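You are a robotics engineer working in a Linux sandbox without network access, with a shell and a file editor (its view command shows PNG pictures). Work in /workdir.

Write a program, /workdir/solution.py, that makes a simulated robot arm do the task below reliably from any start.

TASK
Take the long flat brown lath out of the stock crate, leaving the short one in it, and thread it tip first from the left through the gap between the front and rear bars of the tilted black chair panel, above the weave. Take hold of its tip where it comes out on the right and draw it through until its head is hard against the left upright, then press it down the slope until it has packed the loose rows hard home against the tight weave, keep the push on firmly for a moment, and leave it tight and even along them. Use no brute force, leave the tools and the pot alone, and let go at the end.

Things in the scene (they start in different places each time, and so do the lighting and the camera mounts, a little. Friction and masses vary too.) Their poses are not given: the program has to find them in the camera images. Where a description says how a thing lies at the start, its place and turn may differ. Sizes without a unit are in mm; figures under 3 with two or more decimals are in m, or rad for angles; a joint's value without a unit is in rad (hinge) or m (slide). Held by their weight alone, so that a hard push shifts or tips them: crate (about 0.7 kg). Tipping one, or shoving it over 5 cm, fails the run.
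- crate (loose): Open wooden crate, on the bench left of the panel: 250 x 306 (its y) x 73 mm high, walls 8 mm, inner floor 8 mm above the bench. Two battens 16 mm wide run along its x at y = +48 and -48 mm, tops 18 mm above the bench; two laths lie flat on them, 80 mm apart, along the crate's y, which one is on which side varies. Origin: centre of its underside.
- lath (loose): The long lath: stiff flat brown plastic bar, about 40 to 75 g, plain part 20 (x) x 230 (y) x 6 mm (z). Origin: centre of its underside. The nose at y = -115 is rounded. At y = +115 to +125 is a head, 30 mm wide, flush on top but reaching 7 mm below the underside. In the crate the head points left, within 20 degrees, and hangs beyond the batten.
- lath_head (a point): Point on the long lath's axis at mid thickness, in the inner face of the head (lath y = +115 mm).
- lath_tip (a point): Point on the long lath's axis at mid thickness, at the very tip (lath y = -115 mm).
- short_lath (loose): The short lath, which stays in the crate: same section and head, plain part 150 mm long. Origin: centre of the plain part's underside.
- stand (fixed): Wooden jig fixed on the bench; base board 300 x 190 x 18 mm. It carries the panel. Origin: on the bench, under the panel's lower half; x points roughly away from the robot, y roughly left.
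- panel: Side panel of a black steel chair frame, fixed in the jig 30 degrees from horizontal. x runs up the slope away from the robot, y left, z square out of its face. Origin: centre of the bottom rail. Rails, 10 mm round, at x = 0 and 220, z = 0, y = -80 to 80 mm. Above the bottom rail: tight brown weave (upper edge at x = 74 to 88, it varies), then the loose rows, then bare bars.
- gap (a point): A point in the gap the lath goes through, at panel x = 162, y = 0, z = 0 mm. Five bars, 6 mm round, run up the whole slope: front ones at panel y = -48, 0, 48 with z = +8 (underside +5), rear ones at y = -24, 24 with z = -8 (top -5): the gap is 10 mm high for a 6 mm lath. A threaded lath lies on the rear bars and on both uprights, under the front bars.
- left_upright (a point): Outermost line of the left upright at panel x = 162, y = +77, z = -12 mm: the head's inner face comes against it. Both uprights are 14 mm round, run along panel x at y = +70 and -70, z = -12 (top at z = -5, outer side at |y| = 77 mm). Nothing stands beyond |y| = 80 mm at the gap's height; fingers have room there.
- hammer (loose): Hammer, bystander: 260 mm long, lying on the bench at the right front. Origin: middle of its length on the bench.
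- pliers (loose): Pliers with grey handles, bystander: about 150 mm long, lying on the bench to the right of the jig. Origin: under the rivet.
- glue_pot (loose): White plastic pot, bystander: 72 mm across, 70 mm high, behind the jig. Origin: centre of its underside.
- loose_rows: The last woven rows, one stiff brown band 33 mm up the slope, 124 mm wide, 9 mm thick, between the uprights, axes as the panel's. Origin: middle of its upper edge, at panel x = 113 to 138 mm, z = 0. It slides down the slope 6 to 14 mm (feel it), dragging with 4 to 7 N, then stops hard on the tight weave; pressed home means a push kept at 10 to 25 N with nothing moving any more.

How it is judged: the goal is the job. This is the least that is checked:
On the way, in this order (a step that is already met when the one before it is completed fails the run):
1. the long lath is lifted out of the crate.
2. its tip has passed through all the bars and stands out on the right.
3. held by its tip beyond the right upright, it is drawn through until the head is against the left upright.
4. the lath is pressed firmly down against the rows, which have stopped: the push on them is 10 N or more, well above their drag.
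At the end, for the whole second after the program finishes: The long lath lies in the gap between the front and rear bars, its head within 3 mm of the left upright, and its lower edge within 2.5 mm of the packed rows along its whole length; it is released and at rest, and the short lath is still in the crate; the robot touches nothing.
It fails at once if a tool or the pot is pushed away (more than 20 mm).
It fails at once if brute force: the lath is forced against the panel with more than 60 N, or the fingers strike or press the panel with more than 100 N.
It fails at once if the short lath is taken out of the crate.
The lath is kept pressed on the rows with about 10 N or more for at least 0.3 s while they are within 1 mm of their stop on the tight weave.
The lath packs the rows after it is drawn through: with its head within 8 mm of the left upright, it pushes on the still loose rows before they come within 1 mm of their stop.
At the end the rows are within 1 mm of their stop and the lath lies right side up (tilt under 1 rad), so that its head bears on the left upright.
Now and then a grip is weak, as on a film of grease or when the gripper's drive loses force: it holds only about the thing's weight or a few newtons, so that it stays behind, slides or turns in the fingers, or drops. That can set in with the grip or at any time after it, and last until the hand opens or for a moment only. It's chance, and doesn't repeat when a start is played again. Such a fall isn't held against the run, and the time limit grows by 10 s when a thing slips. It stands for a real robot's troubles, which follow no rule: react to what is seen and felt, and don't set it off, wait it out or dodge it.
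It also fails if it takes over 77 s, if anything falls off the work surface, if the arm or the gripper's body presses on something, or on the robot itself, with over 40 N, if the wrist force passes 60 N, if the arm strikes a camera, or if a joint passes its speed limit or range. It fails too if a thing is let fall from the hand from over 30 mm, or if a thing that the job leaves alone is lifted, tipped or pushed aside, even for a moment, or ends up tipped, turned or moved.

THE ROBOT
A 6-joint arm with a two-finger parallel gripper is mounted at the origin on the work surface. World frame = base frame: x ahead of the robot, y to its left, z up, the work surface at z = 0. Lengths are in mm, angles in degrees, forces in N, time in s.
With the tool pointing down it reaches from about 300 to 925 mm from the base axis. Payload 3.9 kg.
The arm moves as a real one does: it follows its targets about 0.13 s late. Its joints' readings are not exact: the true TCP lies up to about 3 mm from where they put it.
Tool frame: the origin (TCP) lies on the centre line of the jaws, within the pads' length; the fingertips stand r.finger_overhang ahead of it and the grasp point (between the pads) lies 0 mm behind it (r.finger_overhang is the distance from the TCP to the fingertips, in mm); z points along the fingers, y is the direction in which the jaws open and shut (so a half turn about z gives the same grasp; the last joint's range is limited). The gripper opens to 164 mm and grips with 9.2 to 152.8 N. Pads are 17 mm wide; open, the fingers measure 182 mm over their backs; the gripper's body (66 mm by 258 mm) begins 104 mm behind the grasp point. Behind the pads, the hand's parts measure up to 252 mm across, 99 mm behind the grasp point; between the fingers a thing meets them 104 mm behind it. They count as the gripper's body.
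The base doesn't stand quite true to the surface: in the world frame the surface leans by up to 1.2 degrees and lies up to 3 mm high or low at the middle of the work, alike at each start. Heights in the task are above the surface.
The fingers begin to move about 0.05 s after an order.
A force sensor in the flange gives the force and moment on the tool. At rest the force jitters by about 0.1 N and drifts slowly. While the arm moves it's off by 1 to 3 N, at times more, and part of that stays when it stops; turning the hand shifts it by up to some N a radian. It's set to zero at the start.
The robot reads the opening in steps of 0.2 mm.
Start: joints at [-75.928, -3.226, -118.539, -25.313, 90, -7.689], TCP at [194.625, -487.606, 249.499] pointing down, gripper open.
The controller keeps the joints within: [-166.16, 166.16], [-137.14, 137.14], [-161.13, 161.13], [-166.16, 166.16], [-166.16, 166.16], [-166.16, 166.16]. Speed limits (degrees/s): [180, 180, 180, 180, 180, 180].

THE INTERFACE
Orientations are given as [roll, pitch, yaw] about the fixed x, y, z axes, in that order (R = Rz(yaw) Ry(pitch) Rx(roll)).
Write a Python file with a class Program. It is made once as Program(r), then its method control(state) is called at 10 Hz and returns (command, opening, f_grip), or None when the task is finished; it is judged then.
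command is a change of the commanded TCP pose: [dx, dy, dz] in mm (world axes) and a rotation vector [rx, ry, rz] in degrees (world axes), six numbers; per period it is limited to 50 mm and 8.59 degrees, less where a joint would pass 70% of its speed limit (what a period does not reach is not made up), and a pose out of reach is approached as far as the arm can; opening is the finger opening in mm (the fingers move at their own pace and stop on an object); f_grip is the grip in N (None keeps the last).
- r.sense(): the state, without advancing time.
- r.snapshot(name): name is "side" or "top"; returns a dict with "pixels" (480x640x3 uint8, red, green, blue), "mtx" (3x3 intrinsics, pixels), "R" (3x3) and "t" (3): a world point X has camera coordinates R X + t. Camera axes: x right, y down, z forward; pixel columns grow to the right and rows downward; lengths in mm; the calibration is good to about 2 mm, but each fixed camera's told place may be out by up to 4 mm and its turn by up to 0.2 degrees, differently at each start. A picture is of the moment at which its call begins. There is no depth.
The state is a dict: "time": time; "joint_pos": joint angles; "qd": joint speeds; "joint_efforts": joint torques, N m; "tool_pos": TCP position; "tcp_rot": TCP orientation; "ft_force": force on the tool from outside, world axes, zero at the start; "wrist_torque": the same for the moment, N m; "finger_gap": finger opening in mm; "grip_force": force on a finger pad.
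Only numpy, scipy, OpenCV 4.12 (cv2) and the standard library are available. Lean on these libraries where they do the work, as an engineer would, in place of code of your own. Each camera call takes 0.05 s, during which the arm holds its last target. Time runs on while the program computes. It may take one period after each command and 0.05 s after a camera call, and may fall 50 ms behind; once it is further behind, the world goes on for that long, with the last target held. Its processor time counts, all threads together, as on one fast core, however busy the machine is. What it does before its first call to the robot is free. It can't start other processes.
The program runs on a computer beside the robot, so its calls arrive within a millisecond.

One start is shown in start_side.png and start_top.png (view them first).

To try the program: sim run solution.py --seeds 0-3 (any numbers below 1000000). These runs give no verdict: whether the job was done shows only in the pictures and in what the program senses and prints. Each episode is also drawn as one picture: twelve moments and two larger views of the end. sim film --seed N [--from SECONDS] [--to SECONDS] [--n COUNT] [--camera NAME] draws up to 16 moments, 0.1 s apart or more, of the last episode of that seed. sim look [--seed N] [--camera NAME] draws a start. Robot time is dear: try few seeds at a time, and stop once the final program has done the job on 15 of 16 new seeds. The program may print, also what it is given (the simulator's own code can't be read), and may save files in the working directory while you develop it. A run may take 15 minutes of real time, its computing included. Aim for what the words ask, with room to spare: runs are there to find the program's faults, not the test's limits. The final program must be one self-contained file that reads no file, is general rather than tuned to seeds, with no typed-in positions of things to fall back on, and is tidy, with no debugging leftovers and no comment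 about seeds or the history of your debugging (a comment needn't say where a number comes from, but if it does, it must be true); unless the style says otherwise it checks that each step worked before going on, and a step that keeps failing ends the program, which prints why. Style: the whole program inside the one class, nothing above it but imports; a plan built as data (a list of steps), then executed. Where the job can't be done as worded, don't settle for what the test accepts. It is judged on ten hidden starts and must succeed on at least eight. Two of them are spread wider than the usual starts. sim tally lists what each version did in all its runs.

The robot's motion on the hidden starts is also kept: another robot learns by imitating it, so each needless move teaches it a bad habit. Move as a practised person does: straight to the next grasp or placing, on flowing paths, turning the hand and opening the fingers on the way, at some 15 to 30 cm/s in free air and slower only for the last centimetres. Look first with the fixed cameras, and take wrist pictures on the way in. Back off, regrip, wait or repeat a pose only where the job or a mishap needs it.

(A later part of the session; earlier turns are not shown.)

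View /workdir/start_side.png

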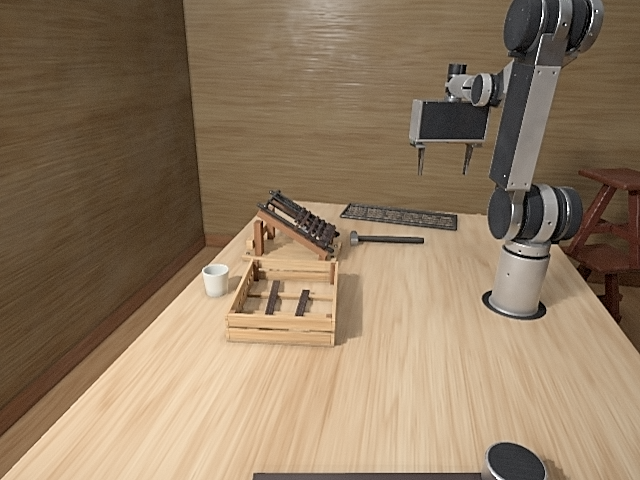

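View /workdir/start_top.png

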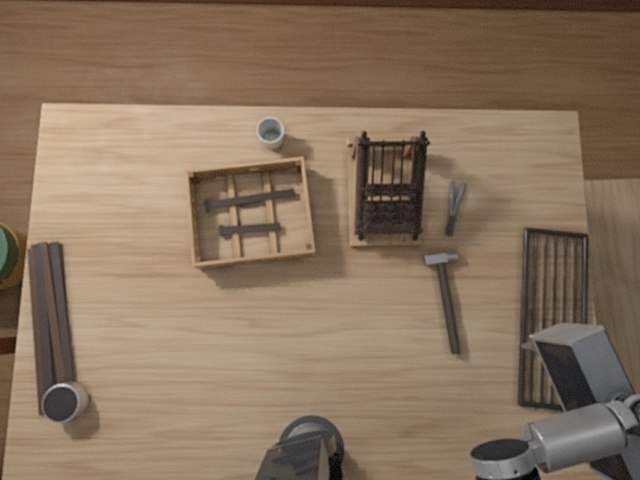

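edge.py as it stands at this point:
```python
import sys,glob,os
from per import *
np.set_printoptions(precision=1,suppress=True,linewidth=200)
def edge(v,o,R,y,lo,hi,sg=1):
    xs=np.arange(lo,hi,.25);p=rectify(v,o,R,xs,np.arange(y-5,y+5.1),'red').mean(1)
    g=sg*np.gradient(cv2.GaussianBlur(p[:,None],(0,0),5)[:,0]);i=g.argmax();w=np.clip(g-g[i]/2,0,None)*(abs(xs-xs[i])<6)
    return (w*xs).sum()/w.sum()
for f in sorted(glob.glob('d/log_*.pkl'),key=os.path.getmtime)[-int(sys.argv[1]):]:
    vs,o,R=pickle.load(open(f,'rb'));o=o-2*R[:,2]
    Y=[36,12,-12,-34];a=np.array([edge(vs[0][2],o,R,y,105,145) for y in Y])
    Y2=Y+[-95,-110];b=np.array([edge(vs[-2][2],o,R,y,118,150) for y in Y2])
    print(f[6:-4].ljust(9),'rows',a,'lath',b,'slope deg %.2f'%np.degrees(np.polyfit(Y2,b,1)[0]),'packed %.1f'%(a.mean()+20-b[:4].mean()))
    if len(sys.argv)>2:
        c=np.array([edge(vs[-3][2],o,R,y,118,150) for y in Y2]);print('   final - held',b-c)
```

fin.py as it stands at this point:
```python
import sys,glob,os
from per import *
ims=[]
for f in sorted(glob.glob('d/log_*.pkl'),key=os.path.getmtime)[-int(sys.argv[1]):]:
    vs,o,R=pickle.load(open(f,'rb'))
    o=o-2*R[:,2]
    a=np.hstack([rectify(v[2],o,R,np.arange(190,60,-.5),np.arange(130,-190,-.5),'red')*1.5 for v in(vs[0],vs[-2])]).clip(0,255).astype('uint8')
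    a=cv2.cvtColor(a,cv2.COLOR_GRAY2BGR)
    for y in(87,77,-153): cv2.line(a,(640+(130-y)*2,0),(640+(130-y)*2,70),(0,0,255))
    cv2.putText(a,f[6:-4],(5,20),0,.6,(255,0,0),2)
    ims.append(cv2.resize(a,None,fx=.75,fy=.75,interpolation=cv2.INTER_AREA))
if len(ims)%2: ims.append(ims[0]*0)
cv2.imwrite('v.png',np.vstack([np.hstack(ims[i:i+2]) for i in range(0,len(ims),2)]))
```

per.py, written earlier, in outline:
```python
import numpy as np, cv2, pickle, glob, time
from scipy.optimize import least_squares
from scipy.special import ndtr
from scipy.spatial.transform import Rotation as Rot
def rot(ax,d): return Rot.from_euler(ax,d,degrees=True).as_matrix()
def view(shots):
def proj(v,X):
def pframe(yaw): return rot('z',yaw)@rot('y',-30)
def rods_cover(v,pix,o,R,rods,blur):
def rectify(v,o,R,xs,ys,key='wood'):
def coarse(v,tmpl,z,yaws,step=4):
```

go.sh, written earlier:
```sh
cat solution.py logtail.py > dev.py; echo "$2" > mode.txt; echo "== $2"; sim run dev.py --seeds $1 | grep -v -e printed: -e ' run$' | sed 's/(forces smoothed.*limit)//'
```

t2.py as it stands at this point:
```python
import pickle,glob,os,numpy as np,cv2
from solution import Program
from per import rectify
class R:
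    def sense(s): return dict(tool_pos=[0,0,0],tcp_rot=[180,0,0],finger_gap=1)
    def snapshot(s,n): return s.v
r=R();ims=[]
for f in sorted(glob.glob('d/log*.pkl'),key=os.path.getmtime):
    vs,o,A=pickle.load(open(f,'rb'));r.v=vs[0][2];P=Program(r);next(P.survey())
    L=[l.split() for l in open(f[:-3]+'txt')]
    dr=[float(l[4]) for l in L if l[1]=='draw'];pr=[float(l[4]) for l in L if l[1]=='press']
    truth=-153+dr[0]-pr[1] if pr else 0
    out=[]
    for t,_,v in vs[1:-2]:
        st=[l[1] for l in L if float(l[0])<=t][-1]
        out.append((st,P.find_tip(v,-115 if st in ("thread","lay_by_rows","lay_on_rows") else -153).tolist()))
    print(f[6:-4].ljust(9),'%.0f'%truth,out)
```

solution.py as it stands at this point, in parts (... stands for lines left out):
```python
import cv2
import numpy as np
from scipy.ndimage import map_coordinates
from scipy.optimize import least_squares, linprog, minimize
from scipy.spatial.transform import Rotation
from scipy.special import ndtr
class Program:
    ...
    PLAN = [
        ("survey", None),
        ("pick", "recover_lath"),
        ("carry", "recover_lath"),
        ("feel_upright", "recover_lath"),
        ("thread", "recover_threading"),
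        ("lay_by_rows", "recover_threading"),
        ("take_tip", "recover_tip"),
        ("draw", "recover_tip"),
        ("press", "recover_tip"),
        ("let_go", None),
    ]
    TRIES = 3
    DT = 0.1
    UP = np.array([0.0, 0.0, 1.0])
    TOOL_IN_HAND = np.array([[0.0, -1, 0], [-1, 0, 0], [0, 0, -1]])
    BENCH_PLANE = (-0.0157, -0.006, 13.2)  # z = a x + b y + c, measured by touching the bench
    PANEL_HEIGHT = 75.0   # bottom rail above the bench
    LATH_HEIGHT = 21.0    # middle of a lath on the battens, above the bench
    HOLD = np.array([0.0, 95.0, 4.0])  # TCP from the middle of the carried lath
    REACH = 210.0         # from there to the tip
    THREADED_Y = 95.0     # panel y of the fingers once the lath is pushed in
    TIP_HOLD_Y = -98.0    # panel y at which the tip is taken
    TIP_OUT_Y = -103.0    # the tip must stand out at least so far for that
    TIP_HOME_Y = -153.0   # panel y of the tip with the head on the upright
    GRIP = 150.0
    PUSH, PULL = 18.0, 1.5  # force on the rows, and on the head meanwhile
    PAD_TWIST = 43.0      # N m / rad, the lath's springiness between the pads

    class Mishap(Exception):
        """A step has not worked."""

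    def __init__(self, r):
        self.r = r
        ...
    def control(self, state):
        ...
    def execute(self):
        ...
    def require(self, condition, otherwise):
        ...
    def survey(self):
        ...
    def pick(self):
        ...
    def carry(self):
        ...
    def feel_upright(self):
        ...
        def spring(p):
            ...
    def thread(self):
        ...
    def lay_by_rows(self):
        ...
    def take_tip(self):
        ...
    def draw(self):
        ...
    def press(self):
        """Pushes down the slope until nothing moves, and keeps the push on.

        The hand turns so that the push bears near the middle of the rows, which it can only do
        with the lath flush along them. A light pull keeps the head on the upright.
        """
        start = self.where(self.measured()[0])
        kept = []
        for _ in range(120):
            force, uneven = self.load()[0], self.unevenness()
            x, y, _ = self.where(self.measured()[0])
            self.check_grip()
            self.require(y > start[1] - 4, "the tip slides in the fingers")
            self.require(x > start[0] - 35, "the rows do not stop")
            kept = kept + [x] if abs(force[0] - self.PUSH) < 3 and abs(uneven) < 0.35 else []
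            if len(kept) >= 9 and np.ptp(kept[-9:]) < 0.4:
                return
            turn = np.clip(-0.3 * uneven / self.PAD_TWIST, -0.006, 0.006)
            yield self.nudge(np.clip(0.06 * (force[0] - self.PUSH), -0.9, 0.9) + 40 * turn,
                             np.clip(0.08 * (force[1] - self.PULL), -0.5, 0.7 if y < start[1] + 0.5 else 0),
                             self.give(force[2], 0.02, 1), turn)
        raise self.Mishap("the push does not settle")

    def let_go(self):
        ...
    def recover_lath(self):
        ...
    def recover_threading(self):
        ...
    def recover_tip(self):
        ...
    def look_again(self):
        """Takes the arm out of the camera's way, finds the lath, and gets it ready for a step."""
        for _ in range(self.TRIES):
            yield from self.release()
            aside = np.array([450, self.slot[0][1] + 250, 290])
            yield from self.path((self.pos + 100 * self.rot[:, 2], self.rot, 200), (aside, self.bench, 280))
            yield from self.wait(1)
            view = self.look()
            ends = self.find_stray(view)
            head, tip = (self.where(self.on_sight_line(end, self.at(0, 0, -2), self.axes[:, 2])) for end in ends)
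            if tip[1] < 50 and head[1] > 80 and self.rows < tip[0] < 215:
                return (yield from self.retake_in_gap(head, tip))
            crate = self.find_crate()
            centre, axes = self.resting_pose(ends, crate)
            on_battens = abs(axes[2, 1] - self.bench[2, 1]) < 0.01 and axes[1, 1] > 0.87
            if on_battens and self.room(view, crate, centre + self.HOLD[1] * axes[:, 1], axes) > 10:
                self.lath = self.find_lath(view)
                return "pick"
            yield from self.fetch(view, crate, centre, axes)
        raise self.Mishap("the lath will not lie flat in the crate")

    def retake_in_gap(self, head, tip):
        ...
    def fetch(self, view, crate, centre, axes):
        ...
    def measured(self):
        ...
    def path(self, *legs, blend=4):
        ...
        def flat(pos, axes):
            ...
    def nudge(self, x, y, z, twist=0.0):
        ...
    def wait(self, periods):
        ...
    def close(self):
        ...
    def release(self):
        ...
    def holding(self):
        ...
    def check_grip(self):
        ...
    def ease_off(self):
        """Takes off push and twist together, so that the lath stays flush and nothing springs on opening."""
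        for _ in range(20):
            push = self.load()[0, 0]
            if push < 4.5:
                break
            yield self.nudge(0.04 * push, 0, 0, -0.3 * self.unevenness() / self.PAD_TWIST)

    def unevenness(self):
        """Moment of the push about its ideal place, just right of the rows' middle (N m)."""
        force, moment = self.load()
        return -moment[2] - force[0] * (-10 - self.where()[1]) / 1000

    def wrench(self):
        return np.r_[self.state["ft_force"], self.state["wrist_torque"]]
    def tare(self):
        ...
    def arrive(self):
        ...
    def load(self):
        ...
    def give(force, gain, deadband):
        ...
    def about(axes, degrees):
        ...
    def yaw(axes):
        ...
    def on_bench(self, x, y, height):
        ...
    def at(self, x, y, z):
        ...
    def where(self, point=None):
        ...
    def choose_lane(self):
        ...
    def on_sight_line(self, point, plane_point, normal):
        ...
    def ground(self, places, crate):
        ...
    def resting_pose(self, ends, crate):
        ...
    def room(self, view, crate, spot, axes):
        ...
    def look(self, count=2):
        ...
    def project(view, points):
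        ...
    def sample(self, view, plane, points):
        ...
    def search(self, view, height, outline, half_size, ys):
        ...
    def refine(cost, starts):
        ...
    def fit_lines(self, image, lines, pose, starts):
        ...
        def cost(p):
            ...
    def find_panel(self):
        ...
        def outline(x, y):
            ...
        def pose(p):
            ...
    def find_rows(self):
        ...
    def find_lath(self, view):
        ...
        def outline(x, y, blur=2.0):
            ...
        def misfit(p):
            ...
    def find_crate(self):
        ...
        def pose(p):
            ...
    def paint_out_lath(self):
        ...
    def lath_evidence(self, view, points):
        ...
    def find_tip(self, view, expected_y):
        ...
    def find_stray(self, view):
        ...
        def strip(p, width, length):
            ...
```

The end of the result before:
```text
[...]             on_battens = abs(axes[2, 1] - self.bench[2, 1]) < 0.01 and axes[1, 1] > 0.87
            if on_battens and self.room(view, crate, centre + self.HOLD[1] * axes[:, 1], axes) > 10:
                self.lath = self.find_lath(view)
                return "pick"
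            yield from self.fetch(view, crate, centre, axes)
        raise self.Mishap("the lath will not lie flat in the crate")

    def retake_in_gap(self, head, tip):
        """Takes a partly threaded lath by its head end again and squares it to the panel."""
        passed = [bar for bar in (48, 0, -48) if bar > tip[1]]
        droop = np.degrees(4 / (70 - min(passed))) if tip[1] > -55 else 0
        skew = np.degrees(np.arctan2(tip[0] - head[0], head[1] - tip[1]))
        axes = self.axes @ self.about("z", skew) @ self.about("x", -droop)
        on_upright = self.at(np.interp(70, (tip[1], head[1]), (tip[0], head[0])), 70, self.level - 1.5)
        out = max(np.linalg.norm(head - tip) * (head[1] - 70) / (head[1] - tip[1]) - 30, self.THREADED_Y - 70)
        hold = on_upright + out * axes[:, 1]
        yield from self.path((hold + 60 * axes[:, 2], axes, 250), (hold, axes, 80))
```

```bash
cd /workdir; sed -i 's/if tip\[1\] < 50 and head/if tip[1] < 45 and head/' solution.py; md5sum solution.py; sh go.sh 100-107 "" | grep -v -e drawn -e j3; python3 edge.py 8; python3 fin.py 8
```

View /workdir/v.png

```text
79c5453bad2dc5f4cd5cabceaf58367c  solution.py
== 
seed 100: ran (26.3 s)
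  peaks : {'wrist_N': 17.72, 'joint_speed': 0.3}
    d/log_456_87
      tip [ 155. -115.] hand [154.   95.    5.5] rows 130.0
seed 101: ran (26.5 s)
  peaks : {'wrist_N': 19.88, 'joint_speed': 0.39}
    d/log_425_141
      tip [ 150. -112.] hand [151.   95.    4.1] rows 127.0
seed 102: ran (25.2 s)
  peaks : {'wrist_N': 17.49, 'joint_speed': 0.37}
    d/log_461_180
      tip [ 148. -114.] hand [147.   95.    6.1] rows 123.0
seed 103: ran (25.3 s)
  peaks : {'wrist_N': 17.59, 'joint_speed': 0.42}
    d/log_452_213
      tip [ 153. -114.] hand [151.   95.    4.3] rows 127.0
seed 104: ran (25.6 s)
  peaks : {'wrist_N': 16.79, 'joint_speed': 0.32}
    d/log_437_78
      tip [ 151. -114.] hand [151.   95.    3.5] rows 127.0
seed 105: ran (26.2 s)
  peaks : {'wrist_N': 18.74, 'joint_speed': 0.38}
    d/log_476_43
      tip [ 149. -114.] hand [150.   95.    5.3] rows 126.0
seed 106: ran (28.7 s)
  peaks : {'wrist_N': 17.29, 'joint_speed': 0.41}
    d/log_452_119
      tip [ 147. -113.] hand [148.   95.    3.9] rows 124.0
    16.6 s, draw: the grip is weak
      tip [ 135. -114.] hand [ 141.3 -205.     1.9] rows 124.0
seed 107: ran (29.4 s)
  peaks : {'wrist_N': 19.26, 'joint_speed': 0.49}
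    d/log_423_211
      tip [ 143. -113.] hand [142.   95.    2.4] rows 118.0
    18.2 s, press: the grip is weak
      tip [ 127. -150.] hand [ 131.4 -205.     0.4] rows 118.0
461_180   rows [120.6 121.5 120.9 121.5] lath [135.6 136.3 136.4 137.3 136.1 136.3] slope deg -0.10 packed 4.7
452_213   rows [124.6 124.6 124.8 124.8] lath [140.  140.1 140.3 140.  140.2 139.9] slope deg 0.02 packed 4.6
425_141   rows [123.8 124.2 125.1 124.8] lath [136.7 136.8 136.5 137.2 138.  137.5] slope deg -0.47 packed 7.6
456_87    rows [127.2 127.  118.2 127.8] lath [138.5 121.  139.4 139.2 139.9 139.5] slope deg -3.18 packed 10.5
476_43    rows [123.7 124.3 123.7 125.3] lath [134.9 136.4 135.8 136.9 136.1 136. ] slope deg -0.22 packed 8.2
437_78    rows [124.7 125.2 123.7 125.5] lath [138.5 138.8 139.2 139.5 138.8 138.4] slope deg 0.05 packed 5.8
452_119   rows [120.4 121.6 122.5 121.3] lath [133.8 134.7 134.7 134.3 134.  134.4] slope deg -0.00 packed 7.1
423_211   rows [114.7 114.3 115.8 115.2] lath [127.5 129.1 128.8 129.  129.1 128.9] slope deg -0.35 packed 6.4
```

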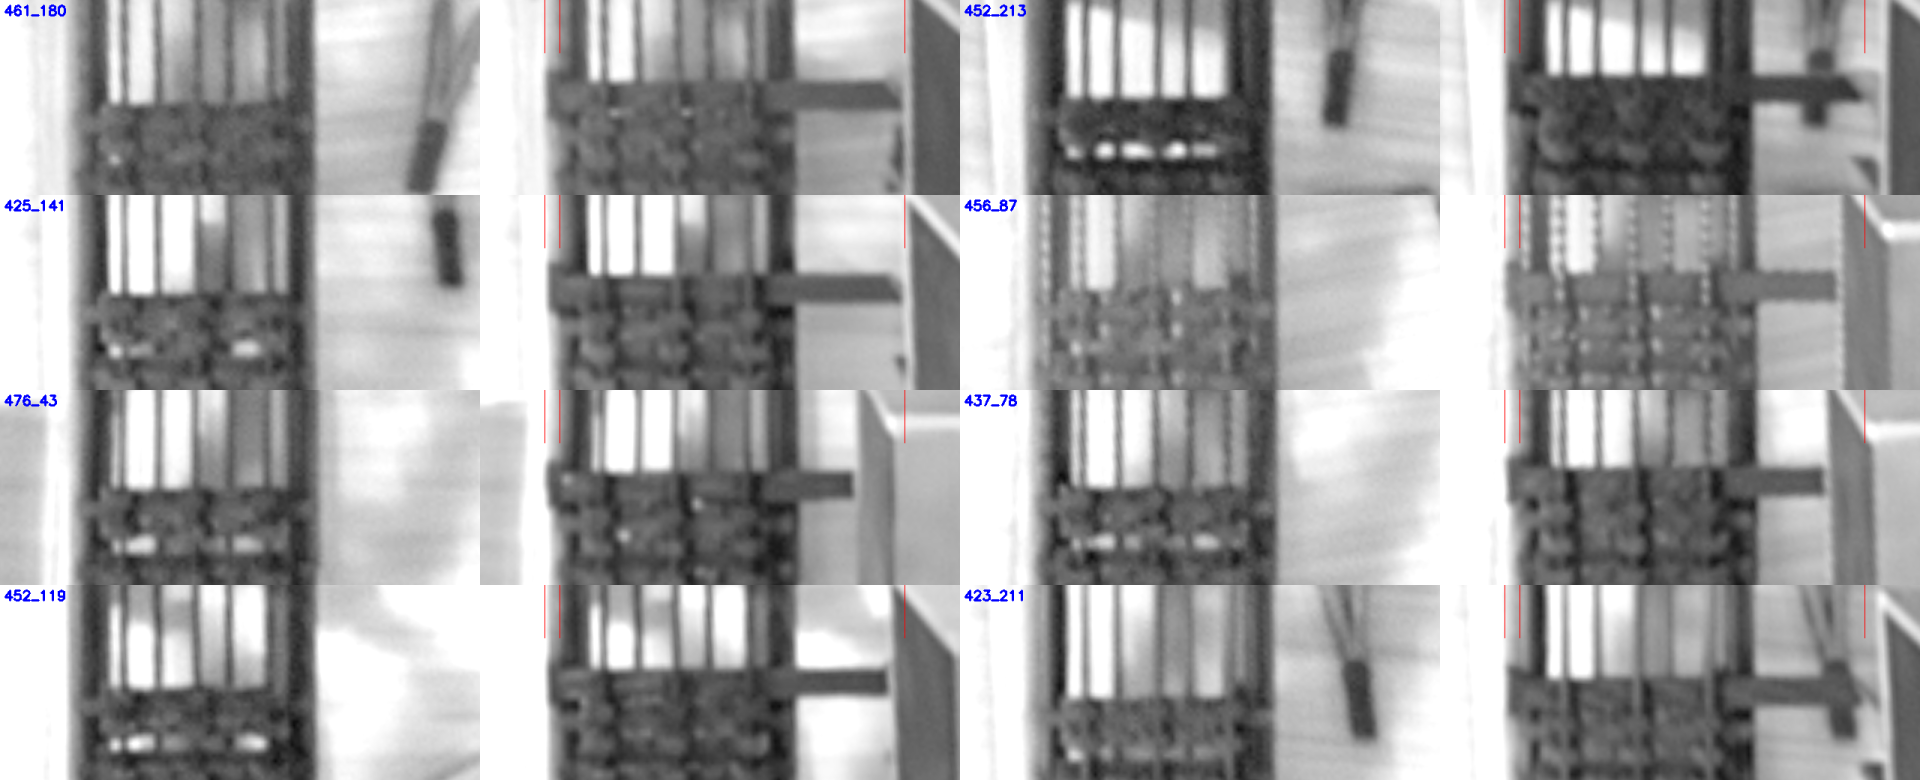

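```bash
cd /workdir; cat > un.py <<'E'
import glob,os,sys,numpy as np
for f in sorted(glob.glob('d/log*txt'),key=os.path.getmtime)[-int(sys.argv[1]):]:
    L=[l.split() for l in open(f)];g=lambda n:np.array([[float(x) for x in [l[0]]+l[3:6]+l[11:14]+l[15:18]+[l[-1]]] for l in L if l[1]==n])
    p=g('press');p=p[np.r_[0,np.flatnonzero(np.diff(p[:,0])>.3)+1][-1]:];e=g('let_go');e=e[e[:,-1]>100];la=g('lay_by_rows');th=g('thread')
    print(f[6:-4].ljust(8),'hold %.1fs max %.1f'%((p[:,4]>12).sum()/10,p[:,4].max()),'lever %.0f'%(-1000*p[-1,9]/p[-1,4]),'| lift %.2f dy %.2f endF %.1f lever %.0f'%(e[-1,1]-e[0,1],e[-1,2]-p[0,2],e[-1,4],-1000*e[-1,9]/e[-1,4]),'| travel %.1f layF %.1f thr %.1f %.1f'%(p[0,1]-p[-1,1],la[:,4].max(),abs(th[:,5]).max(),abs(th[:,6]).max()))
E
python3 un.py 8
```

```text
461_180  hold 1.1s max 16.9 lever 122 | lift 0.81 dy -0.23 endF 3.4 lever 303 | travel 15.5 layF 0.4 thr 0.7 1.1
452_213  hold 1.4s max 17.1 lever 124 | lift 0.56 dy -0.01 endF 3.7 lever 227 | travel 11.8 layF 0.3 thr 0.6 0.9
425_141  hold 1.8s max 19.5 lever 125 | lift 0.79 dy 0.10 endF 3.8 lever 311 | travel 16.4 layF 1.2 thr 0.7 1.3
456_87   hold 1.3s max 17.0 lever 118 | lift 1.07 dy -0.03 endF 3.8 lever 253 | travel 15.4 layF 2.6 thr 0.9 2.1
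476_43   hold 1.9s max 18.8 lever 121 | lift 0.70 dy -0.55 endF 4.3 lever 309 | travel 18.9 layF 0.5 thr 0.9 1.0
437_78   hold 1.3s max 17.2 lever 118 | lift 1.32 dy 0.23 endF 4.3 lever 228 | travel 10.2 layF 2.6 thr 1.4 2.3
452_119  hold 1.3s max 16.9 lever 121 | lift 0.83 dy 0.06 endF 4.5 lever 242 | travel 10.7 layF 0.8 thr 0.8 0.8
423_211  hold 2.1s max 19.6 lever 127 | lift 0.82 dy 0.17 endF 3.5 lever 237 | travel 6.8 layF 0.9 thr 1.0 0.8
```

```bash
cd /workdir; python3 - <<'E'
s=open('solution.py').read()
a='''            push = self.load()[0, 0]
            if push < 4.5:
                break
            yield self.nudge(0.04 * push, 0, 0, -0.3 * self.unevenness() / self.PAD_TWIST)
'''
b='''            force, moment = self.load()
            if force[0] < 4.5:
                break
            yield self.nudge(0.04 * force[0], 0, 0, (0.08 * moment[2] - 0.3 * self.unevenness()) / self.PAD_TWIST)
'''
assert a in s; open('solution.py','w').write(s.replace(a,b))
E
md5sum solution.py; sh go.sh 200-207 "" | grep -v -e "drawn, pic" -e j3 -e "  tip"; python3 un.py 8; python3 edge.py 8; python3 fin.py 8
```

View /workdir/v.png

```text
6cf0476a2e0319c07bcf463dd3f81144  solution.py
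== 
seed 200: ran (27.0 s)
  peaks : {'wrist_N': 20.27, 'joint_speed': 0.37}
    d/log_471_160
    The lath is threaded, drawn home and packed.
seed 201: ran (25.4 s)
  peaks : {'wrist_N': 16.75, 'joint_speed': 0.37}
    d/log_457_148
    The lath is threaded, drawn home and packed.
seed 202: ran (29.4 s)
  peaks : {'wrist_N': 17.0, 'joint_speed': 0.4}
    d/log_444_221
    18.6 s, press: the grip is weak
    The lath is threaded, drawn home and packed.
seed 203: ran (31.06 s, 0.26 s of it while the program computed)
  peaks : {'wrist_N': 18.73, 'joint_speed': 0.28}
    d/log_491_141
    5.3 s, carry: the grip is weak
      rest [495. 269.  25.] yaw -3 rise -0.4
    The lath is threaded, drawn home and packed.
seed 204: ran (39.35 s, 0.25 s of it while the program computed)
  peaks : {'wrist_N': 17.29, 'joint_speed': 0.3}
    d/log_554_54
    5.5 s, carry: the grip is weak
      rest [563. 283.  24.] yaw -8 rise -0.5
    25.0 s, press: the grip is weak
    28.9 s, press: the grip is weak
    The lath is threaded, drawn home and packed.
seed 205: ran (26.1 s)
  peaks : {'wrist_N': 18.08, 'joint_speed': 0.29}
    d/log_506_81
    The lath is threaded, drawn home and packed.
seed 206: ran (25.6 s)
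  peaks : {'wrist_N': 16.52, 'joint_speed': 0.33}
    d/log_445_190
    The lath is threaded, drawn home and packed.
seed 207: ran (26.4 s)
  peaks : {'wrist_N': 18.46, 'joint_speed': 0.38}
    d/log_444_73
    The lath is threaded, drawn home and packed.
457_148  hold 1.2s max 16.9 lever 120 | lift 0.29 dy -0.23 endF 3.5 lever 194 | travel 14.5 layF 0.7 thr 1.4 1.0
471_160  hold 2.5s max 20.2 lever 125 | lift 0.46 dy 0.16 endF 4.2 lever 171 | travel 13.7 layF 0.9 thr 0.8 1.2
444_221  hold 1.3s max 16.9 lever 123 | lift 0.37 dy 0.09 endF 4.4 lever 136 | travel 10.6 layF 0.9 thr 0.8 1.2
491_141  hold 1.3s max 19.0 lever 117 | lift 0.44 dy -0.04 endF 3.2 lever 219 | travel 10.8 layF 0.5 thr 0.9 1.1
506_81   hold 1.2s max 17.8 lever 117 | lift 0.59 dy -0.11 endF 3.2 lever 225 | travel 15.3 layF 2.3 thr 1.2 0.9
445_190  hold 1.2s max 16.9 lever 121 | lift 0.30 dy -0.04 endF 3.6 lever 194 | travel 13.6 layF 0.9 thr 0.7 1.4
444_73   hold 1.3s max 18.4 lever 113 | lift 0.52 dy -0.02 endF 3.3 lever 209 | travel 19.5 layF 0.5 thr 1.1 1.2
554_54   hold 1.2s max 17.2 lever 118 | lift 0.45 dy 0.06 endF 4.1 lever 161 | travel 11.6 layF 0.6 thr 1.0 1.1
457_148   rows [116.4 116.4 116.4 117. ] lath [130.5 130.9 131.1 131.4 131.  130.6] slope deg -0.03 packed 5.6
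471_160   rows [122.4 122.8 122.2 121.8] lath [136.  135.9 136.6 136.5 134.2 133.8] slope deg 0.95 packed 6.0
444_221   rows [127.6 128.  128.2 128.7] lath [140.3 140.2 140.5 141.5 141.1 141. ] slope deg -0.35 packed 7.5
491_141   rows [121.4 121.8 121.9 123.1] lath [137.3 138.  137.6 138.  138.3 137.9] slope deg -0.23 packed 4.3
506_81    rows [122.3 122.5 122.5 123. ] lath [135.8 136.3 135.9 136.6 136.6 136.7] slope deg -0.32 packed 6.4
445_190   rows [123.3 124.2 121.5 123.6] lath [134.6 134.7 132.7 135.5 134.5 134. ] slope deg 0.06 packed 8.7
444_73    rows [126.7 120.6 110.1 120.1] lath [131.  132.3 132.7 130.2 130.  129.8] slope deg 0.85 packed 7.8
554_54    rows [121.  121.7 122.7 121.5] lath [134.5 134.8 135.1 135.5 135.4 135.1] slope deg -0.23 packed 6.7
```

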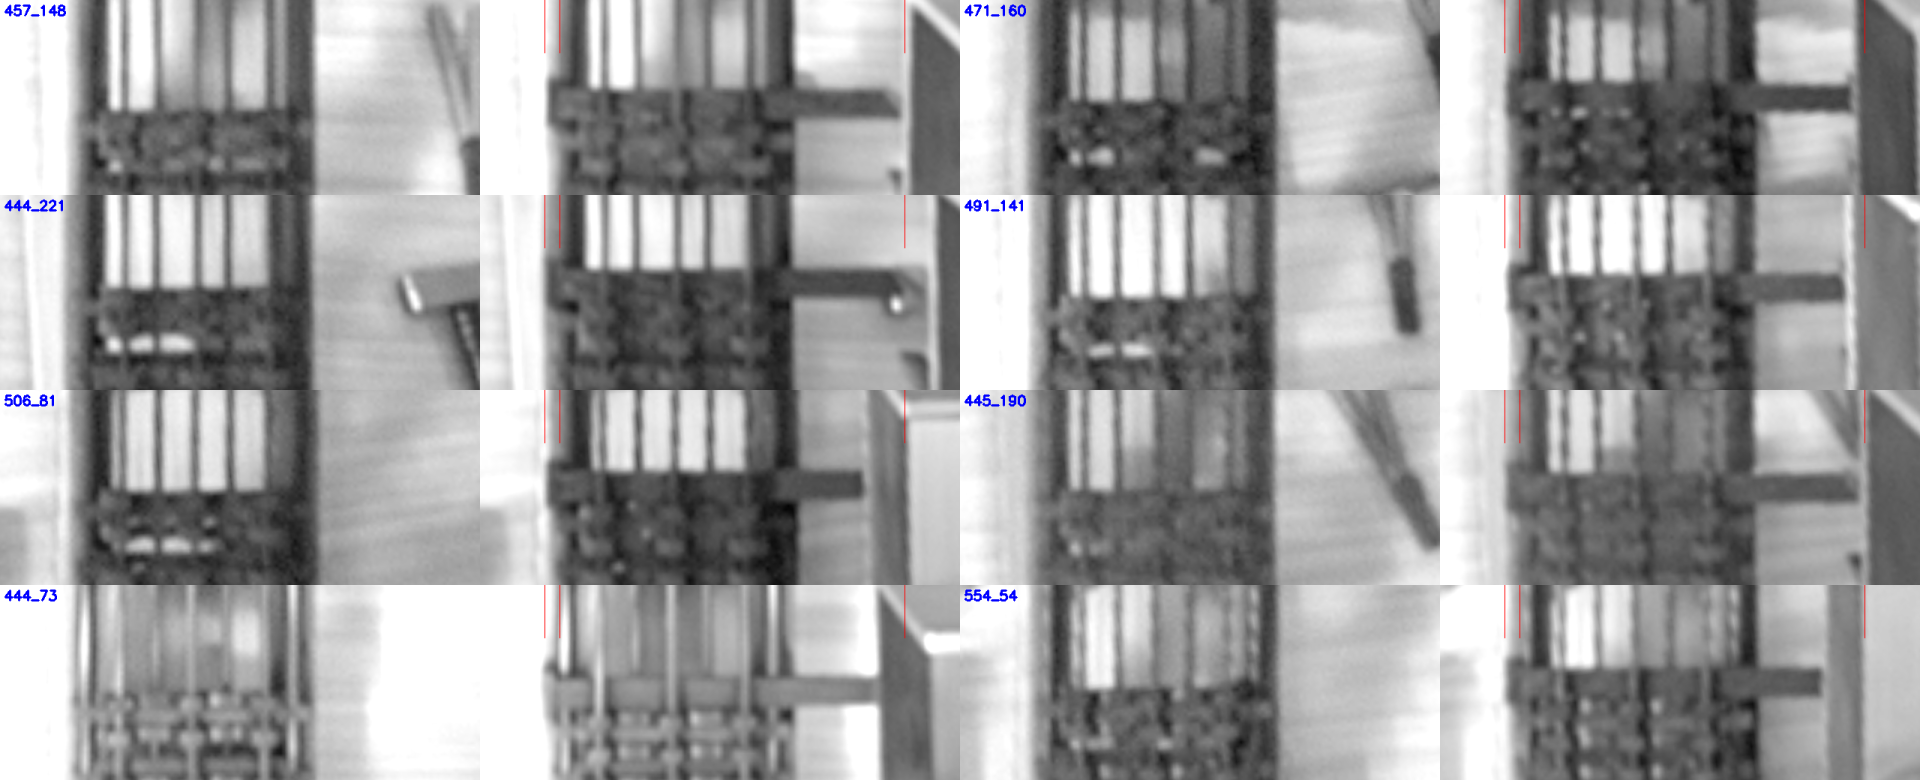

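```bash
cd /workdir; awk '$2=="press" || $2=="let_go" && $6<6' d/log_471_160.txt | awk 'NR%2==0'
cat > t3.py <<'E'
import pickle,glob,os,numpy as np,cv2
from solution import Program
class R:
    def sense(s): return dict(tool_pos=[0,0,0],tcp_rot=[180,0,0],finger_gap=1)
    def snapshot(s,n): return s.v
r=R();out=[]
for f in sorted(glob.glob('d/log*.pkl'))+sorted(glob.glob('d/s*.pkl')):
    d=pickle.load(open(f,'rb'));r.v=d[0][0][2] if 'log' in f else d['top'][0];P=Program(r);next(P.survey())
    xs=np.arange(100.,152);e=[]
    for pl in('red','wood'):
        pr=P.sample(P.first,pl,P.at(xs[:,None],np.arange(-40,41,2),4)).mean(1);ri=np.convolve(pr,np.repeat([1,0,-1],[5,1,5]),'valid');e+=[xs[5+ri.argmax()],ri.max()/5]
    out.append(e)
o=np.array(out);print(np.sort(o[:,2]-o[:,0]));print(o[np.argsort(o[:,1])[:6]].round());print(o[:,0].min(),o[:,0].max(),o[:,0].mean())
E
python3 t3.py
```

```text
 18.4 press        p  140.65 -134.79   0.93 a  0.27 -0.07  0.04 f  -1.2   9.3   0.6 m  2.43  0.31  0.05 gap  18.2 150.0
 18.6 press        p  140.16 -134.74   1.10 a  0.25 -0.12  0.04 f   0.1   5.7  -1.2 m  1.48 -0.09 -0.08 gap  18.2 150.0
 18.9 press        p  138.35 -134.66   1.38 a  0.13 -0.13 -0.08 f   1.9   4.6  -1.4 m  1.18 -0.52 -0.41 gap  18.2 150.1
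 19.1 press        p  136.09 -134.67   1.52 a  0.04 -0.10 -0.22 f   3.7   3.3  -1.4 m  0.91 -1.11 -0.54 gap  18.2 150.2
 19.2 press        p  134.67 -134.63   1.79 a -0.02 -0.15 -0.33 f   6.4   3.3  -2.1 m  0.79 -1.81 -0.76 gap  18.2 150.4
 19.4 press        p  133.47 -134.58   1.93 a -0.05 -0.18 -0.37 f   7.7   2.7  -2.7 m  0.66 -2.13 -0.97 gap  18.2 150.7
 19.6 press        p  132.46 -134.51   2.03 a -0.08 -0.21 -0.42 f   8.4   2.4  -1.9 m  0.54 -2.37 -1.14 gap  18.2 151.0
 19.9 press        p  131.21 -134.47   2.04 a -0.09 -0.20 -0.42 f   8.7   1.7  -1.2 m  0.51 -2.22 -1.05 gap  18.2 150.9
 20.1 press        p  129.91 -134.48   1.98 a -0.10 -0.19 -0.45 f   8.2   2.2  -1.4 m  0.49 -2.15 -1.01 gap  18.2 150.8
 20.2 press        p  128.67 -134.50   1.97 a -0.11 -0.18 -0.40 f   7.5   1.4  -1.0 m  0.43 -1.99 -0.90 gap  18.2 150.7
 20.4 press        p  127.34 -134.48   1.94 a -0.12 -0.17 -0.40 f   7.1   1.7  -0.8 m  0.40 -1.95 -0.88 gap  18.2 150.6
 20.6 press        p  126.01 -134.51   1.93 a -0.13 -0.16 -0.40 f   7.5   1.7  -1.1 m  0.40 -1.95 -0.90 gap  18.2 150.6
 20.9 press        p  125.33 -134.48   2.17 a -0.13 -0.24 -0.36 f  10.5   0.7  -2.2 m  0.18 -2.76 -0.94 gap  18.2 150.7
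 21.1 press        p  125.11 -134.50   2.39 a -0.11 -0.32 -0.19 f  13.5   0.7  -3.8 m  0.08 -3.59 -1.13 gap  18.2 151.0
 21.2 press        p  125.12 -134.53   2.43 a -0.09 -0.38  0.16 f  15.0   0.9  -4.0 m  0.15 -3.96 -1.44 gap  18.2 151.6
 21.4 press        p  125.24 -134.49   2.43 a -0.07 -0.42  0.52 f  15.6   1.2  -3.6 m  0.19 -4.25 -1.63 gap  18.2 152.1
 21.6 press        p  125.34 -134.52   2.43 a -0.06 -0.45  0.77 f  17.0   1.2  -3.2 m  0.19 -4.53 -1.77 gap  18.2 152.5
 21.9 press        p  125.48 -134.54   2.47 a -0.07 -0.48  1.00 f  18.0   0.5  -3.8 m  0.05 -4.91 -1.85 gap  18.2 152.8
 22.1 press        p  125.50 -134.49   2.43 a -0.06 -0.49  1.24 f  19.8  -0.1  -3.9 m -0.18 -5.40 -1.99 gap  18.2 153.2
 22.2 press        p  125.93 -134.49   2.51 a -0.05 -0.53  1.56 f  19.5   0.9  -3.7 m  0.13 -5.38 -2.05 gap  18.2 153.4
 22.4 press        p  126.39 -134.51   2.40 a -0.01 -0.56  1.87 f  19.4   2.4  -3.2 m  0.53 -5.33 -2.09 gap  18.2 153.5
 22.6 press        p  126.66 -134.56   2.34 a  0.01 -0.57  2.11 f  19.1   3.9  -3.0 m  0.88 -5.27 -2.18 gap  18.2 153.8
 22.9 press        p  126.88 -134.48   2.30 a  0.01 -0.58  2.27 f  18.4   2.1  -3.0 m  0.45 -5.11 -2.23 gap  18.2 154.0
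 23.1 press        p  126.95 -134.49   2.22 a -0.00 -0.57  2.34 f  18.2   1.9  -2.7 m  0.37 -5.04 -2.26 gap  18.2 154.1
 23.2 press        p  126.99 -134.50   2.18 a -0.01 -0.57  2.35 f  18.1   1.5  -2.0 m  0.34 -5.04 -2.26 gap  18.2 154.1
 23.4 let_go       p  126.96 -134.48   2.11 a  0.00 -0.56  2.35 f  18.4   1.6  -1.6 m  0.34 -5.05 -2.28 gap  18.2 154.2
 23.6 let_go       p  127.10 -134.45   1.85 a -0.01 -0.51  2.20 f  15.5   2.2  -0.0 m  0.57 -4.24 -2.05 gap  18.2 153.4
 23.9 let_go       p  127.28 -134.53   1.26 a -0.01 -0.38  1.72 f  11.2   2.8   1.4 m  0.70 -3.15 -1.59 gap  18.2 152.1
 24.1 let_go       p  127.34 -134.50   0.71 a -0.00 -0.25  1.25 f   8.4   3.0   2.9 m  0.80 -2.25 -1.19 gap  18.2 151.2
 24.2 let_go       p  127.32 -134.54   0.36 a -0.01 -0.16  0.86 f   5.4   3.3   5.2 m  0.98 -1.42 -0.85 gap  18.2 150.6
 24.4 let_go       p  126.78 -135.15  -0.01 a -0.12  0.01  0.60 f  -0.6   0.0  -0.4 m -0.05  0.04  0.01 gap  21.5   0.0
 24.6 let_go       p  126.31 -135.12  -0.15 a -0.14  0.12  0.56 f   0.1   0.3  -1.1 m -0.01 -0.02 -0.00 gap  44.3   0.0
[-3. -1.  0.  0.  0.  0.  0.  0.  0.  0.  0.  0.  0.  0.  0.  0.  0.  0.
  1.  1.  1.  1.  1.  1.  1.  1.  1.  1.  1.  1.  1.  1.  1.  1.  1.  1.
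  1.  1.  1.  1.  1.  1.  1.  1.  1.  1.  1.  1.  1.  1.  1.  1.  1.  1.
  1.  1.  1.  1.  1.  2.  2.  2.  2.  2.]
[[125.  11. 122.   9.]
 [131.  19. 130.   9.]
 [119.  21. 120.   9.]
 [119.  21. 120.   9.]
 [128.  21. 128.  10.]
 [126.  23. 127.   6.]]
116.0 134.0 124.625
```

```bash
cd /workdir; cat > edge2.py <<'E'
import sys,glob,os
from per import *
def mid(v,o,R,ys,c,hw):
    xs=np.arange(c-32,c+32,.25);p=rectify(v,o,R,xs,ys,'red').mean(1);g=np.gradient(cv2.GaussianBlur(p[:,None],(0,0),4)[:,0])
    n=int(hw*8);s=g[n:]-g[:-n];i=s.argmax();w=np.clip(s-s[i]/2,0,None)*(abs(np.arange(len(s))-i)<24)
    return (w*(xs[:-n]+hw)).sum()/w.sum()
for f in sorted(glob.glob('d/log_*.pkl'),key=os.path.getmtime)[-int(sys.argv[1]):]:
    vs,o,R=pickle.load(open(f,'rb'));v=vs[-2][2]
    t=mid(v,o-2*R[:,2],R,np.arange(-112.,-92),125,10.5);h=mid(v,o-5*R[:,2],R,np.arange(81.,85),125,16.5)
    print(f[6:-4].ljust(9),'head %.1f tip %.1f  slope %.2f'%(h,t,np.degrees((h-t)/185)))
E
python3 edge2.py 36
```

```text
467_185   head 131.3 tip 128.2  slope 0.97
413_80    head 133.5 tip 132.6  slope 0.28
410_154   head 123.8 tip 124.3  slope -0.16
399_227   head 123.7 tip 122.5  slope 0.39
484_100   head 120.0 tip 117.3  slope 0.83
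443_105   head 127.4 tip 125.9  slope 0.48
466_118   head 131.2 tip 131.2  slope 0.00
435_20    head 127.2 tip 126.2  slope 0.31
464_76    head 123.5 tip 122.6  slope 0.28
505_97    head 123.4 tip 122.4  slope 0.30
443_157   head 126.5 tip 126.4  slope 0.04
472_197   head 123.2 tip 122.5  slope 0.21
417_253   head 120.4 tip 121.3  slope -0.28
532_196   head 128.2 tip 128.0  slope 0.06
468_56    head 121.8 tip 122.8  slope -0.29
511_21    head 118.1 tip 117.7  slope 0.12
353_222   head 126.0 tip 127.2  slope -0.37
445_-35   head 127.0 tip 139.1  slope -3.75
444_120   head 119.6 tip 118.8  slope 0.24
394_148   head 119.3 tip 118.6  slope 0.23
461_180   head 125.9 tip 126.2  slope -0.09
452_213   head 130.8 tip 130.9  slope -0.03
425_141   head 127.5 tip 127.6  slope -0.04
456_87    head 128.9 tip 129.6  slope -0.22
476_43    head 126.4 tip 126.4  slope 0.00
437_78    head 129.1 tip 129.0  slope 0.05
452_119   head 124.3 tip 125.1  slope -0.24
423_211   head 118.8 tip 119.2  slope -0.14
457_148   head 121.2 tip 120.8  slope 0.13
471_160   head 127.7 tip 124.7  slope 0.94
444_221   head 130.3 tip 131.3  slope -0.30
491_141   head 127.7 tip 128.1  slope -0.13
506_81    head 126.7 tip 126.6  slope 0.04
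445_190   head 124.5 tip 124.4  slope 0.04
444_73    head 122.5 tip 119.9  slope 0.83
554_54    head 125.4 tip 125.4  slope 0.02
```

```bash
cd /workdir; python3 - <<'E'
s=open('solution.py').read()
def rep(a,b,n=1):
    global s
    assert s.count(a)==n,(a,s.count(a)); s=s.replace(a,b)
rep("TRIES = 3","TRIES = 5")
rep("    PUSH, PULL = 18.0, 1.5  # force on the rows, and on the head meanwhile\n","    PUSH = 18.0           # force on the rows\n    PULL = 6.0            # force that tells that the head is on the upright\n")
rep("[1] < 6:","[1] < self.PULL:")
a=s.index("        with the lath flush along them. A light pull");b=s.index('        raise self.Mishap("the push does not settle")')
s=s[:a]+'''        with the lath flush along them. The head is kept a hair off the upright meanwhile, as its
        friction there would feel just like the rows.
        """
        start = self.where(self.measured()[0]) + (0, 1, 0)
        yield from self.path((self.at(*start[:2], self.where()[2]), self.rot, 30), blend=2)
        kept = []
        for _ in range(120):
            force, uneven = self.load()[0], self.unevenness()
            x, y, _ = self.where(self.measured()[0])
            self.check_grip()
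            self.require(x > start[0] - 35, "the rows do not stop")
            kept = kept + [x] if abs(force[0] - self.PUSH) < 3 and abs(uneven) < 0.35 else []
            if len(kept) >= 9 and np.ptp(kept[-9:]) < 0.4:
                return
            turn = np.clip(-0.3 * uneven / self.PAD_TWIST, -0.006, 0.006)
            yield self.nudge(np.clip(0.06 * (force[0] - self.PUSH), -0.9, 0.9) + 40 * turn,
                             self.give(force[1], 0.06, 1) + 0.2 * (start[1] - y),
                             self.give(force[2], 0.02, 1), turn)
'''+s[b:]
rep('''        """Takes off push and twist together, so that the lath stays flush and nothing springs on opening."""''','''        """Takes off push and twist together, so that nothing springs on opening, and seats the head again."""''')
rep('''            yield self.nudge(0.04 * force[0], 0, 0, (0.08 * moment[2] - 0.3 * self.unevenness()) / self.PAD_TWIST)
''','''            yield self.nudge(0.04 * force[0], 0.06 * (force[1] - self.PULL), self.give(force[2], 0.02, 1),
                             (0.08 * moment[2] - 0.3 * self.unevenness()) / self.PAD_TWIST)
''')
open('solution.py','w').write(s)
E
sh go.sh 200 "" | grep -v -e "drawn, pic" -e j3 -e "  tip"; sh go.sh 207 "" | grep -v -e "drawn, pic" -e j3 -e "  tip"; python3 un.py 2; python3 edge2.py 2; for f in 471_160 444_73; do echo; awk '$2=="press" || $2=="let_go" && $6<6' d/log_$f.txt | awk 'NR%2==0'; done
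```

```text
== 
seed 200: ran (25.5 s)
  peaks : {'wrist_N': 19.25, 'joint_speed': 0.37}
    d/log_471_160
    The lath is threaded, drawn home and packed.
== 
seed 207: ran (32.08 s, 0.28 s of it while the program computed)
  peaks : {'wrist_N': 17.33, 'joint_speed': 0.38}
    d/log_444_73
    5.5 s, carry: the grip is weak
      rest [514. 324.  24.] yaw -4 rise -0.4
    The lath is threaded, drawn home and packed.
471_160  hold 1.2s max 18.9 lever 114 | lift 0.64 dy 0.98 endF 4.3 lever 170 | travel 13.7 layF 0.9 thr 0.8 1.2
444_73   hold 1.2s max 17.6 lever 115 | lift 0.36 dy 0.89 endF 4.4 lever 157 | travel 18.3 layF 3.0 thr 3.4 4.5
471_160   head 129.3 tip 124.4  slope 1.51
444_73    head 123.0 tip 119.5  slope 1.08

 18.4 press        p  140.68 -134.78   0.91 a  0.26 -0.05  0.04 f  -1.7   8.8   0.9 m  2.32  0.44  0.05 gap  18.2 150.0
 18.6 press        p  140.70 -134.73   0.90 a  0.18 -0.02  0.04 f  -2.7   5.0   1.0 m  1.34  0.61  0.08 gap  18.2 150.0
 18.9 press        p  140.82 -134.56   1.17 a  0.00 -0.02  0.00 f  -0.8   1.9  -1.1 m  0.50  0.14  0.08 gap  18.2 150.0
 19.1 press        p  139.35 -134.10   1.51 a -0.10 -0.01 -0.01 f  -0.4  -0.4  -0.6 m -0.03  0.04  0.01 gap  18.2 150.0
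 19.2 press        p  137.60 -133.18   1.58 a -0.10  0.01 -0.01 f  -0.4   0.1  -0.3 m -0.04  0.01 -0.02 gap  18.2 150.0
 19.4 press        p  136.40 -133.23   1.78 a -0.06 -0.09 -0.04 f   4.4  -1.1  -2.6 m -0.36 -1.21 -0.35 gap  18.2 150.1
 19.6 press        p  134.43 -133.28   1.55 a -0.02 -0.06  0.06 f   4.3   0.4  -0.4 m  0.01 -1.22 -0.39 gap  18.2 150.1
 19.9 press        p  132.62 -133.28   1.37 a  0.02 -0.04  0.19 f   5.1   1.2   0.1 m  0.39 -1.20 -0.42 gap  18.2 150.2
 20.1 press        p  130.93 -133.34   1.22 a  0.04 -0.02  0.31 f   4.8   3.2  -0.3 m  0.77 -1.21 -0.50 gap  18.2 150.2
 20.2 press        p  129.35 -133.43   1.21 a  0.02 -0.01  0.40 f   4.6   2.9  -0.5 m  0.84 -1.20 -0.54 gap  18.2 150.2
 20.4 press        p  127.70 -133.41   1.21 a  0.01  0.00  0.42 f   4.4   3.2  -0.4 m  0.81 -1.20 -0.56 gap  18.2 150.3
 20.6 press        p  126.85 -133.48   1.58 a -0.02 -0.09  0.43 f   9.0   2.0  -2.2 m  0.46 -2.37 -0.78 gap  18.2 150.5
 20.9 press        p  126.60 -133.46   1.92 a -0.02 -0.20  0.60 f  12.9   0.7  -4.2 m  0.17 -3.43 -1.00 gap  18.2 150.8
 21.1 press        p  126.58 -133.48   2.00 a -0.00 -0.27  0.96 f  14.8   1.1  -4.7 m  0.18 -3.94 -1.29 gap  18.2 151.3
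 21.2 press        p  126.67 -133.50   1.95 a  0.01 -0.30  1.36 f  15.8   1.2  -4.3 m  0.24 -4.18 -1.62 gap  18.2 152.0
 21.4 press        p  126.81 -133.44   1.96 a  0.02 -0.34  1.68 f  16.5   1.4  -3.3 m  0.25 -4.47 -1.79 gap  18.2 152.6
 21.6 press        p  126.83 -133.47   1.93 a  0.03 -0.35  1.89 f  17.8   1.4  -2.9 m  0.22 -4.72 -1.97 gap  18.2 153.0
 21.9 press        p  126.87 -133.48   1.91 a  0.03 -0.36  2.07 f  18.4   0.8  -3.3 m  0.12 -4.99 -2.09 gap  18.2 153.5
 22.1 let_go       p  126.82 -133.44   1.83 a  0.04 -0.36  2.21 f  19.2   0.8  -3.1 m  0.05 -5.20 -2.21 gap  18.2 153.9
 22.2 let_go       p  127.24 -133.46   1.67 a  0.09 -0.36  2.23 f  15.2   4.5  -1.3 m  1.10 -4.11 -2.07 gap  18.2 153.4
 22.4 let_go       p  127.39 -133.59   1.02 a  0.18 -0.26  1.76 f  10.6   5.5   0.5 m  1.39 -2.85 -1.59 gap  18.2 152.1
 22.6 let_go       p  127.46 -133.75   0.60 a  0.18 -0.16  1.22 f   6.5   6.6   3.4 m  1.66 -1.82 -1.13 gap  18.2 151.1
 22.9 let_go       p  127.46 -133.77   0.27 a  0.18 -0.08  0.74 f   4.3   6.3   4.2 m  1.68 -1.30 -0.73 gap  18.2 150.5
 23.1 let_go       p  126.06 -135.30  -0.25 a -0.08  0.21  0.52 f  -0.1   0.7  -0.7 m  0.02 -0.01 -0.01 gap  34.5   0.0
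 23.2 let_go       p  127.82 -135.28   2.15 a -0.10  0.08  0.50 f  -0.1   0.4  -1.9 m -0.03 -0.05 -0.01 gap  45.8   0.0

 24.2 press        p  140.83 -133.26   3.46 a  0.27 -0.09  0.05 f  -0.3   8.9  -1.5 m  2.35  0.16  0.05 gap  18.0 150.0
 24.4 press        p  140.94 -133.11   3.43 a  0.19 -0.05  0.04 f  -0.6   4.6  -1.2 m  1.18  0.18  0.10 gap  18.0 150.0
 24.6 press        p  141.23 -132.95   3.79 a -0.03 -0.05  0.03 f  -0.6   2.4  -1.3 m  0.64  0.23  0.14 gap  18.0 150.0
 24.8 press        p  139.78 -132.52   4.04 a -0.13 -0.04  0.03 f   0.6  -0.3  -1.1 m -0.04  0.05 -0.02 gap  18.0 150.0
 25.0 press        p  137.71 -131.62   3.67 a -0.09  0.02  0.12 f   1.0  -0.7  -1.2 m -0.03  0.02 -0.01 gap  18.0 150.0
 25.2 press        p  135.85 -131.65   3.60 a -0.05  0.01  0.20 f   0.5  -0.1  -1.0 m -0.02  0.03 -0.01 gap  18.0 150.0
 25.4 press        p  134.54 -131.80   3.77 a -0.02 -0.06  0.22 f   4.4  -0.3  -1.8 m -0.04 -0.93 -0.25 gap  18.0 150.0
 25.6 press        p  133.16 -131.89   3.83 a  0.00 -0.10  0.33 f   5.9   0.5  -2.6 m  0.09 -1.41 -0.49 gap  18.0 150.2
 25.8 press        p  131.84 -131.89   3.77 a  0.02 -0.10  0.54 f   5.5   0.5  -1.5 m  0.28 -1.34 -0.52 gap  18.0 150.2
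 26.0 press        p  130.09 -131.91   3.58 a  0.03 -0.06  0.70 f   5.3   2.6  -0.9 m  0.75 -1.23 -0.59 gap  18.0 150.3
 26.2 press        p  128.37 -132.00   3.46 a  0.02 -0.02  0.78 f   5.2   2.7  -1.1 m  0.80 -1.23 -0.63 gap  18.0 150.3
 26.4 press        p  126.76 -132.04   3.46 a -0.00 -0.01  0.79 f   5.1   2.8  -1.1 m  0.81 -1.22 -0.64 gap  18.0 150.3
 26.6 press        p  125.16 -132.00   3.47 a -0.02 -0.00  0.80 f   5.8   2.6  -0.6 m  0.77 -1.24 -0.64 gap  18.0 150.3
 26.8 press        p  123.66 -132.02   3.50 a -0.04  0.01  0.83 f   5.5   2.4  -0.6 m  0.67 -1.24 -0.66 gap  18.0 150.4
 27.0 press        p  122.59 -132.04   3.67 a -0.05 -0.05  0.85 f   8.3   0.6  -2.0 m  0.29 -2.06 -0.76 gap  18.0 150.5
 27.2 press        p  122.25 -132.03   3.97 a -0.05 -0.16  0.95 f  12.0  -0.0  -3.9 m  0.04 -3.21 -0.94 gap  18.0 150.7
 27.4 press        p  122.22 -132.06   4.12 a -0.04 -0.24  1.27 f  14.5  -0.0  -4.8 m -0.00 -3.80 -1.19 gap  18.0 151.2
 27.6 press        p  122.25 -132.07   4.05 a -0.03 -0.28  1.68 f  15.7   0.0  -4.3 m  0.03 -4.04 -1.49 gap  18.0 151.8
 27.8 press        p  122.37 -132.08   4.04 a -0.03 -0.30  2.03 f  15.9  -0.1  -3.9 m  0.08 -4.20 -1.69 gap  18.0 152.5
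 28.0 press        p  122.38 -132.07   3.96 a -0.02 -0.33  2.26 f  17.0   0.4  -4.0 m  0.11 -4.35 -1.84 gap  18.0 152.9
 28.2 press        p  122.45 -132.05   3.88 a -0.01 -0.34  2.44 f  17.2   0.2  -3.3 m  0.09 -4.50 -1.93 gap  18.0 153.3
 28.4 press        p  122.46 -132.03   3.82 a -0.00 -0.35  2.58 f  17.6  -0.1  -3.0 m  0.08 -4.63 -2.03 gap  18.0 153.6
 28.6 let_go       p  122.46 -132.03   3.79 a -0.00 -0.36  2.65 f  17.9  -0.4  -2.7 m  0.06 -4.70 -2.07 gap  18.0 153.8
 28.8 let_go       p  122.64 -132.09   3.26 a  0.08 -0.30  2.43 f  14.1   3.9   0.9 m  1.15 -3.67 -1.83 gap  18.0 153.0
 29.0 let_go       p  122.76 -132.26   2.72 a  0.17 -0.20  1.99 f   8.9   6.9   4.7 m  1.90 -2.39 -1.45 gap  18.0 151.9
 29.2 let_go       p  122.89 -132.28   2.54 a  0.18 -0.12  1.48 f   5.5   6.8   5.4 m  1.84 -1.42 -1.04 gap  18.0 151.0
 29.4 let_go       p  122.83 -132.29   2.47 a  0.17 -0.04  0.98 f   4.4   5.9   4.8 m  1.64 -1.06 -0.69 gap  18.0 150.4
 29.6 let_go       p  121.83 -133.82   2.23 a -0.09  0.21  0.75 f   0.5   0.2  -0.2 m  0.01  0.00  0.00 gap  34.3   0.0
 29.8 let_go       p  123.53 -133.75   4.55 a -0.09  0.08  0.73 f  -0.2  -0.1  -1.8 m  0.02  0.04  0.01 gap  45.8   0.0
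```

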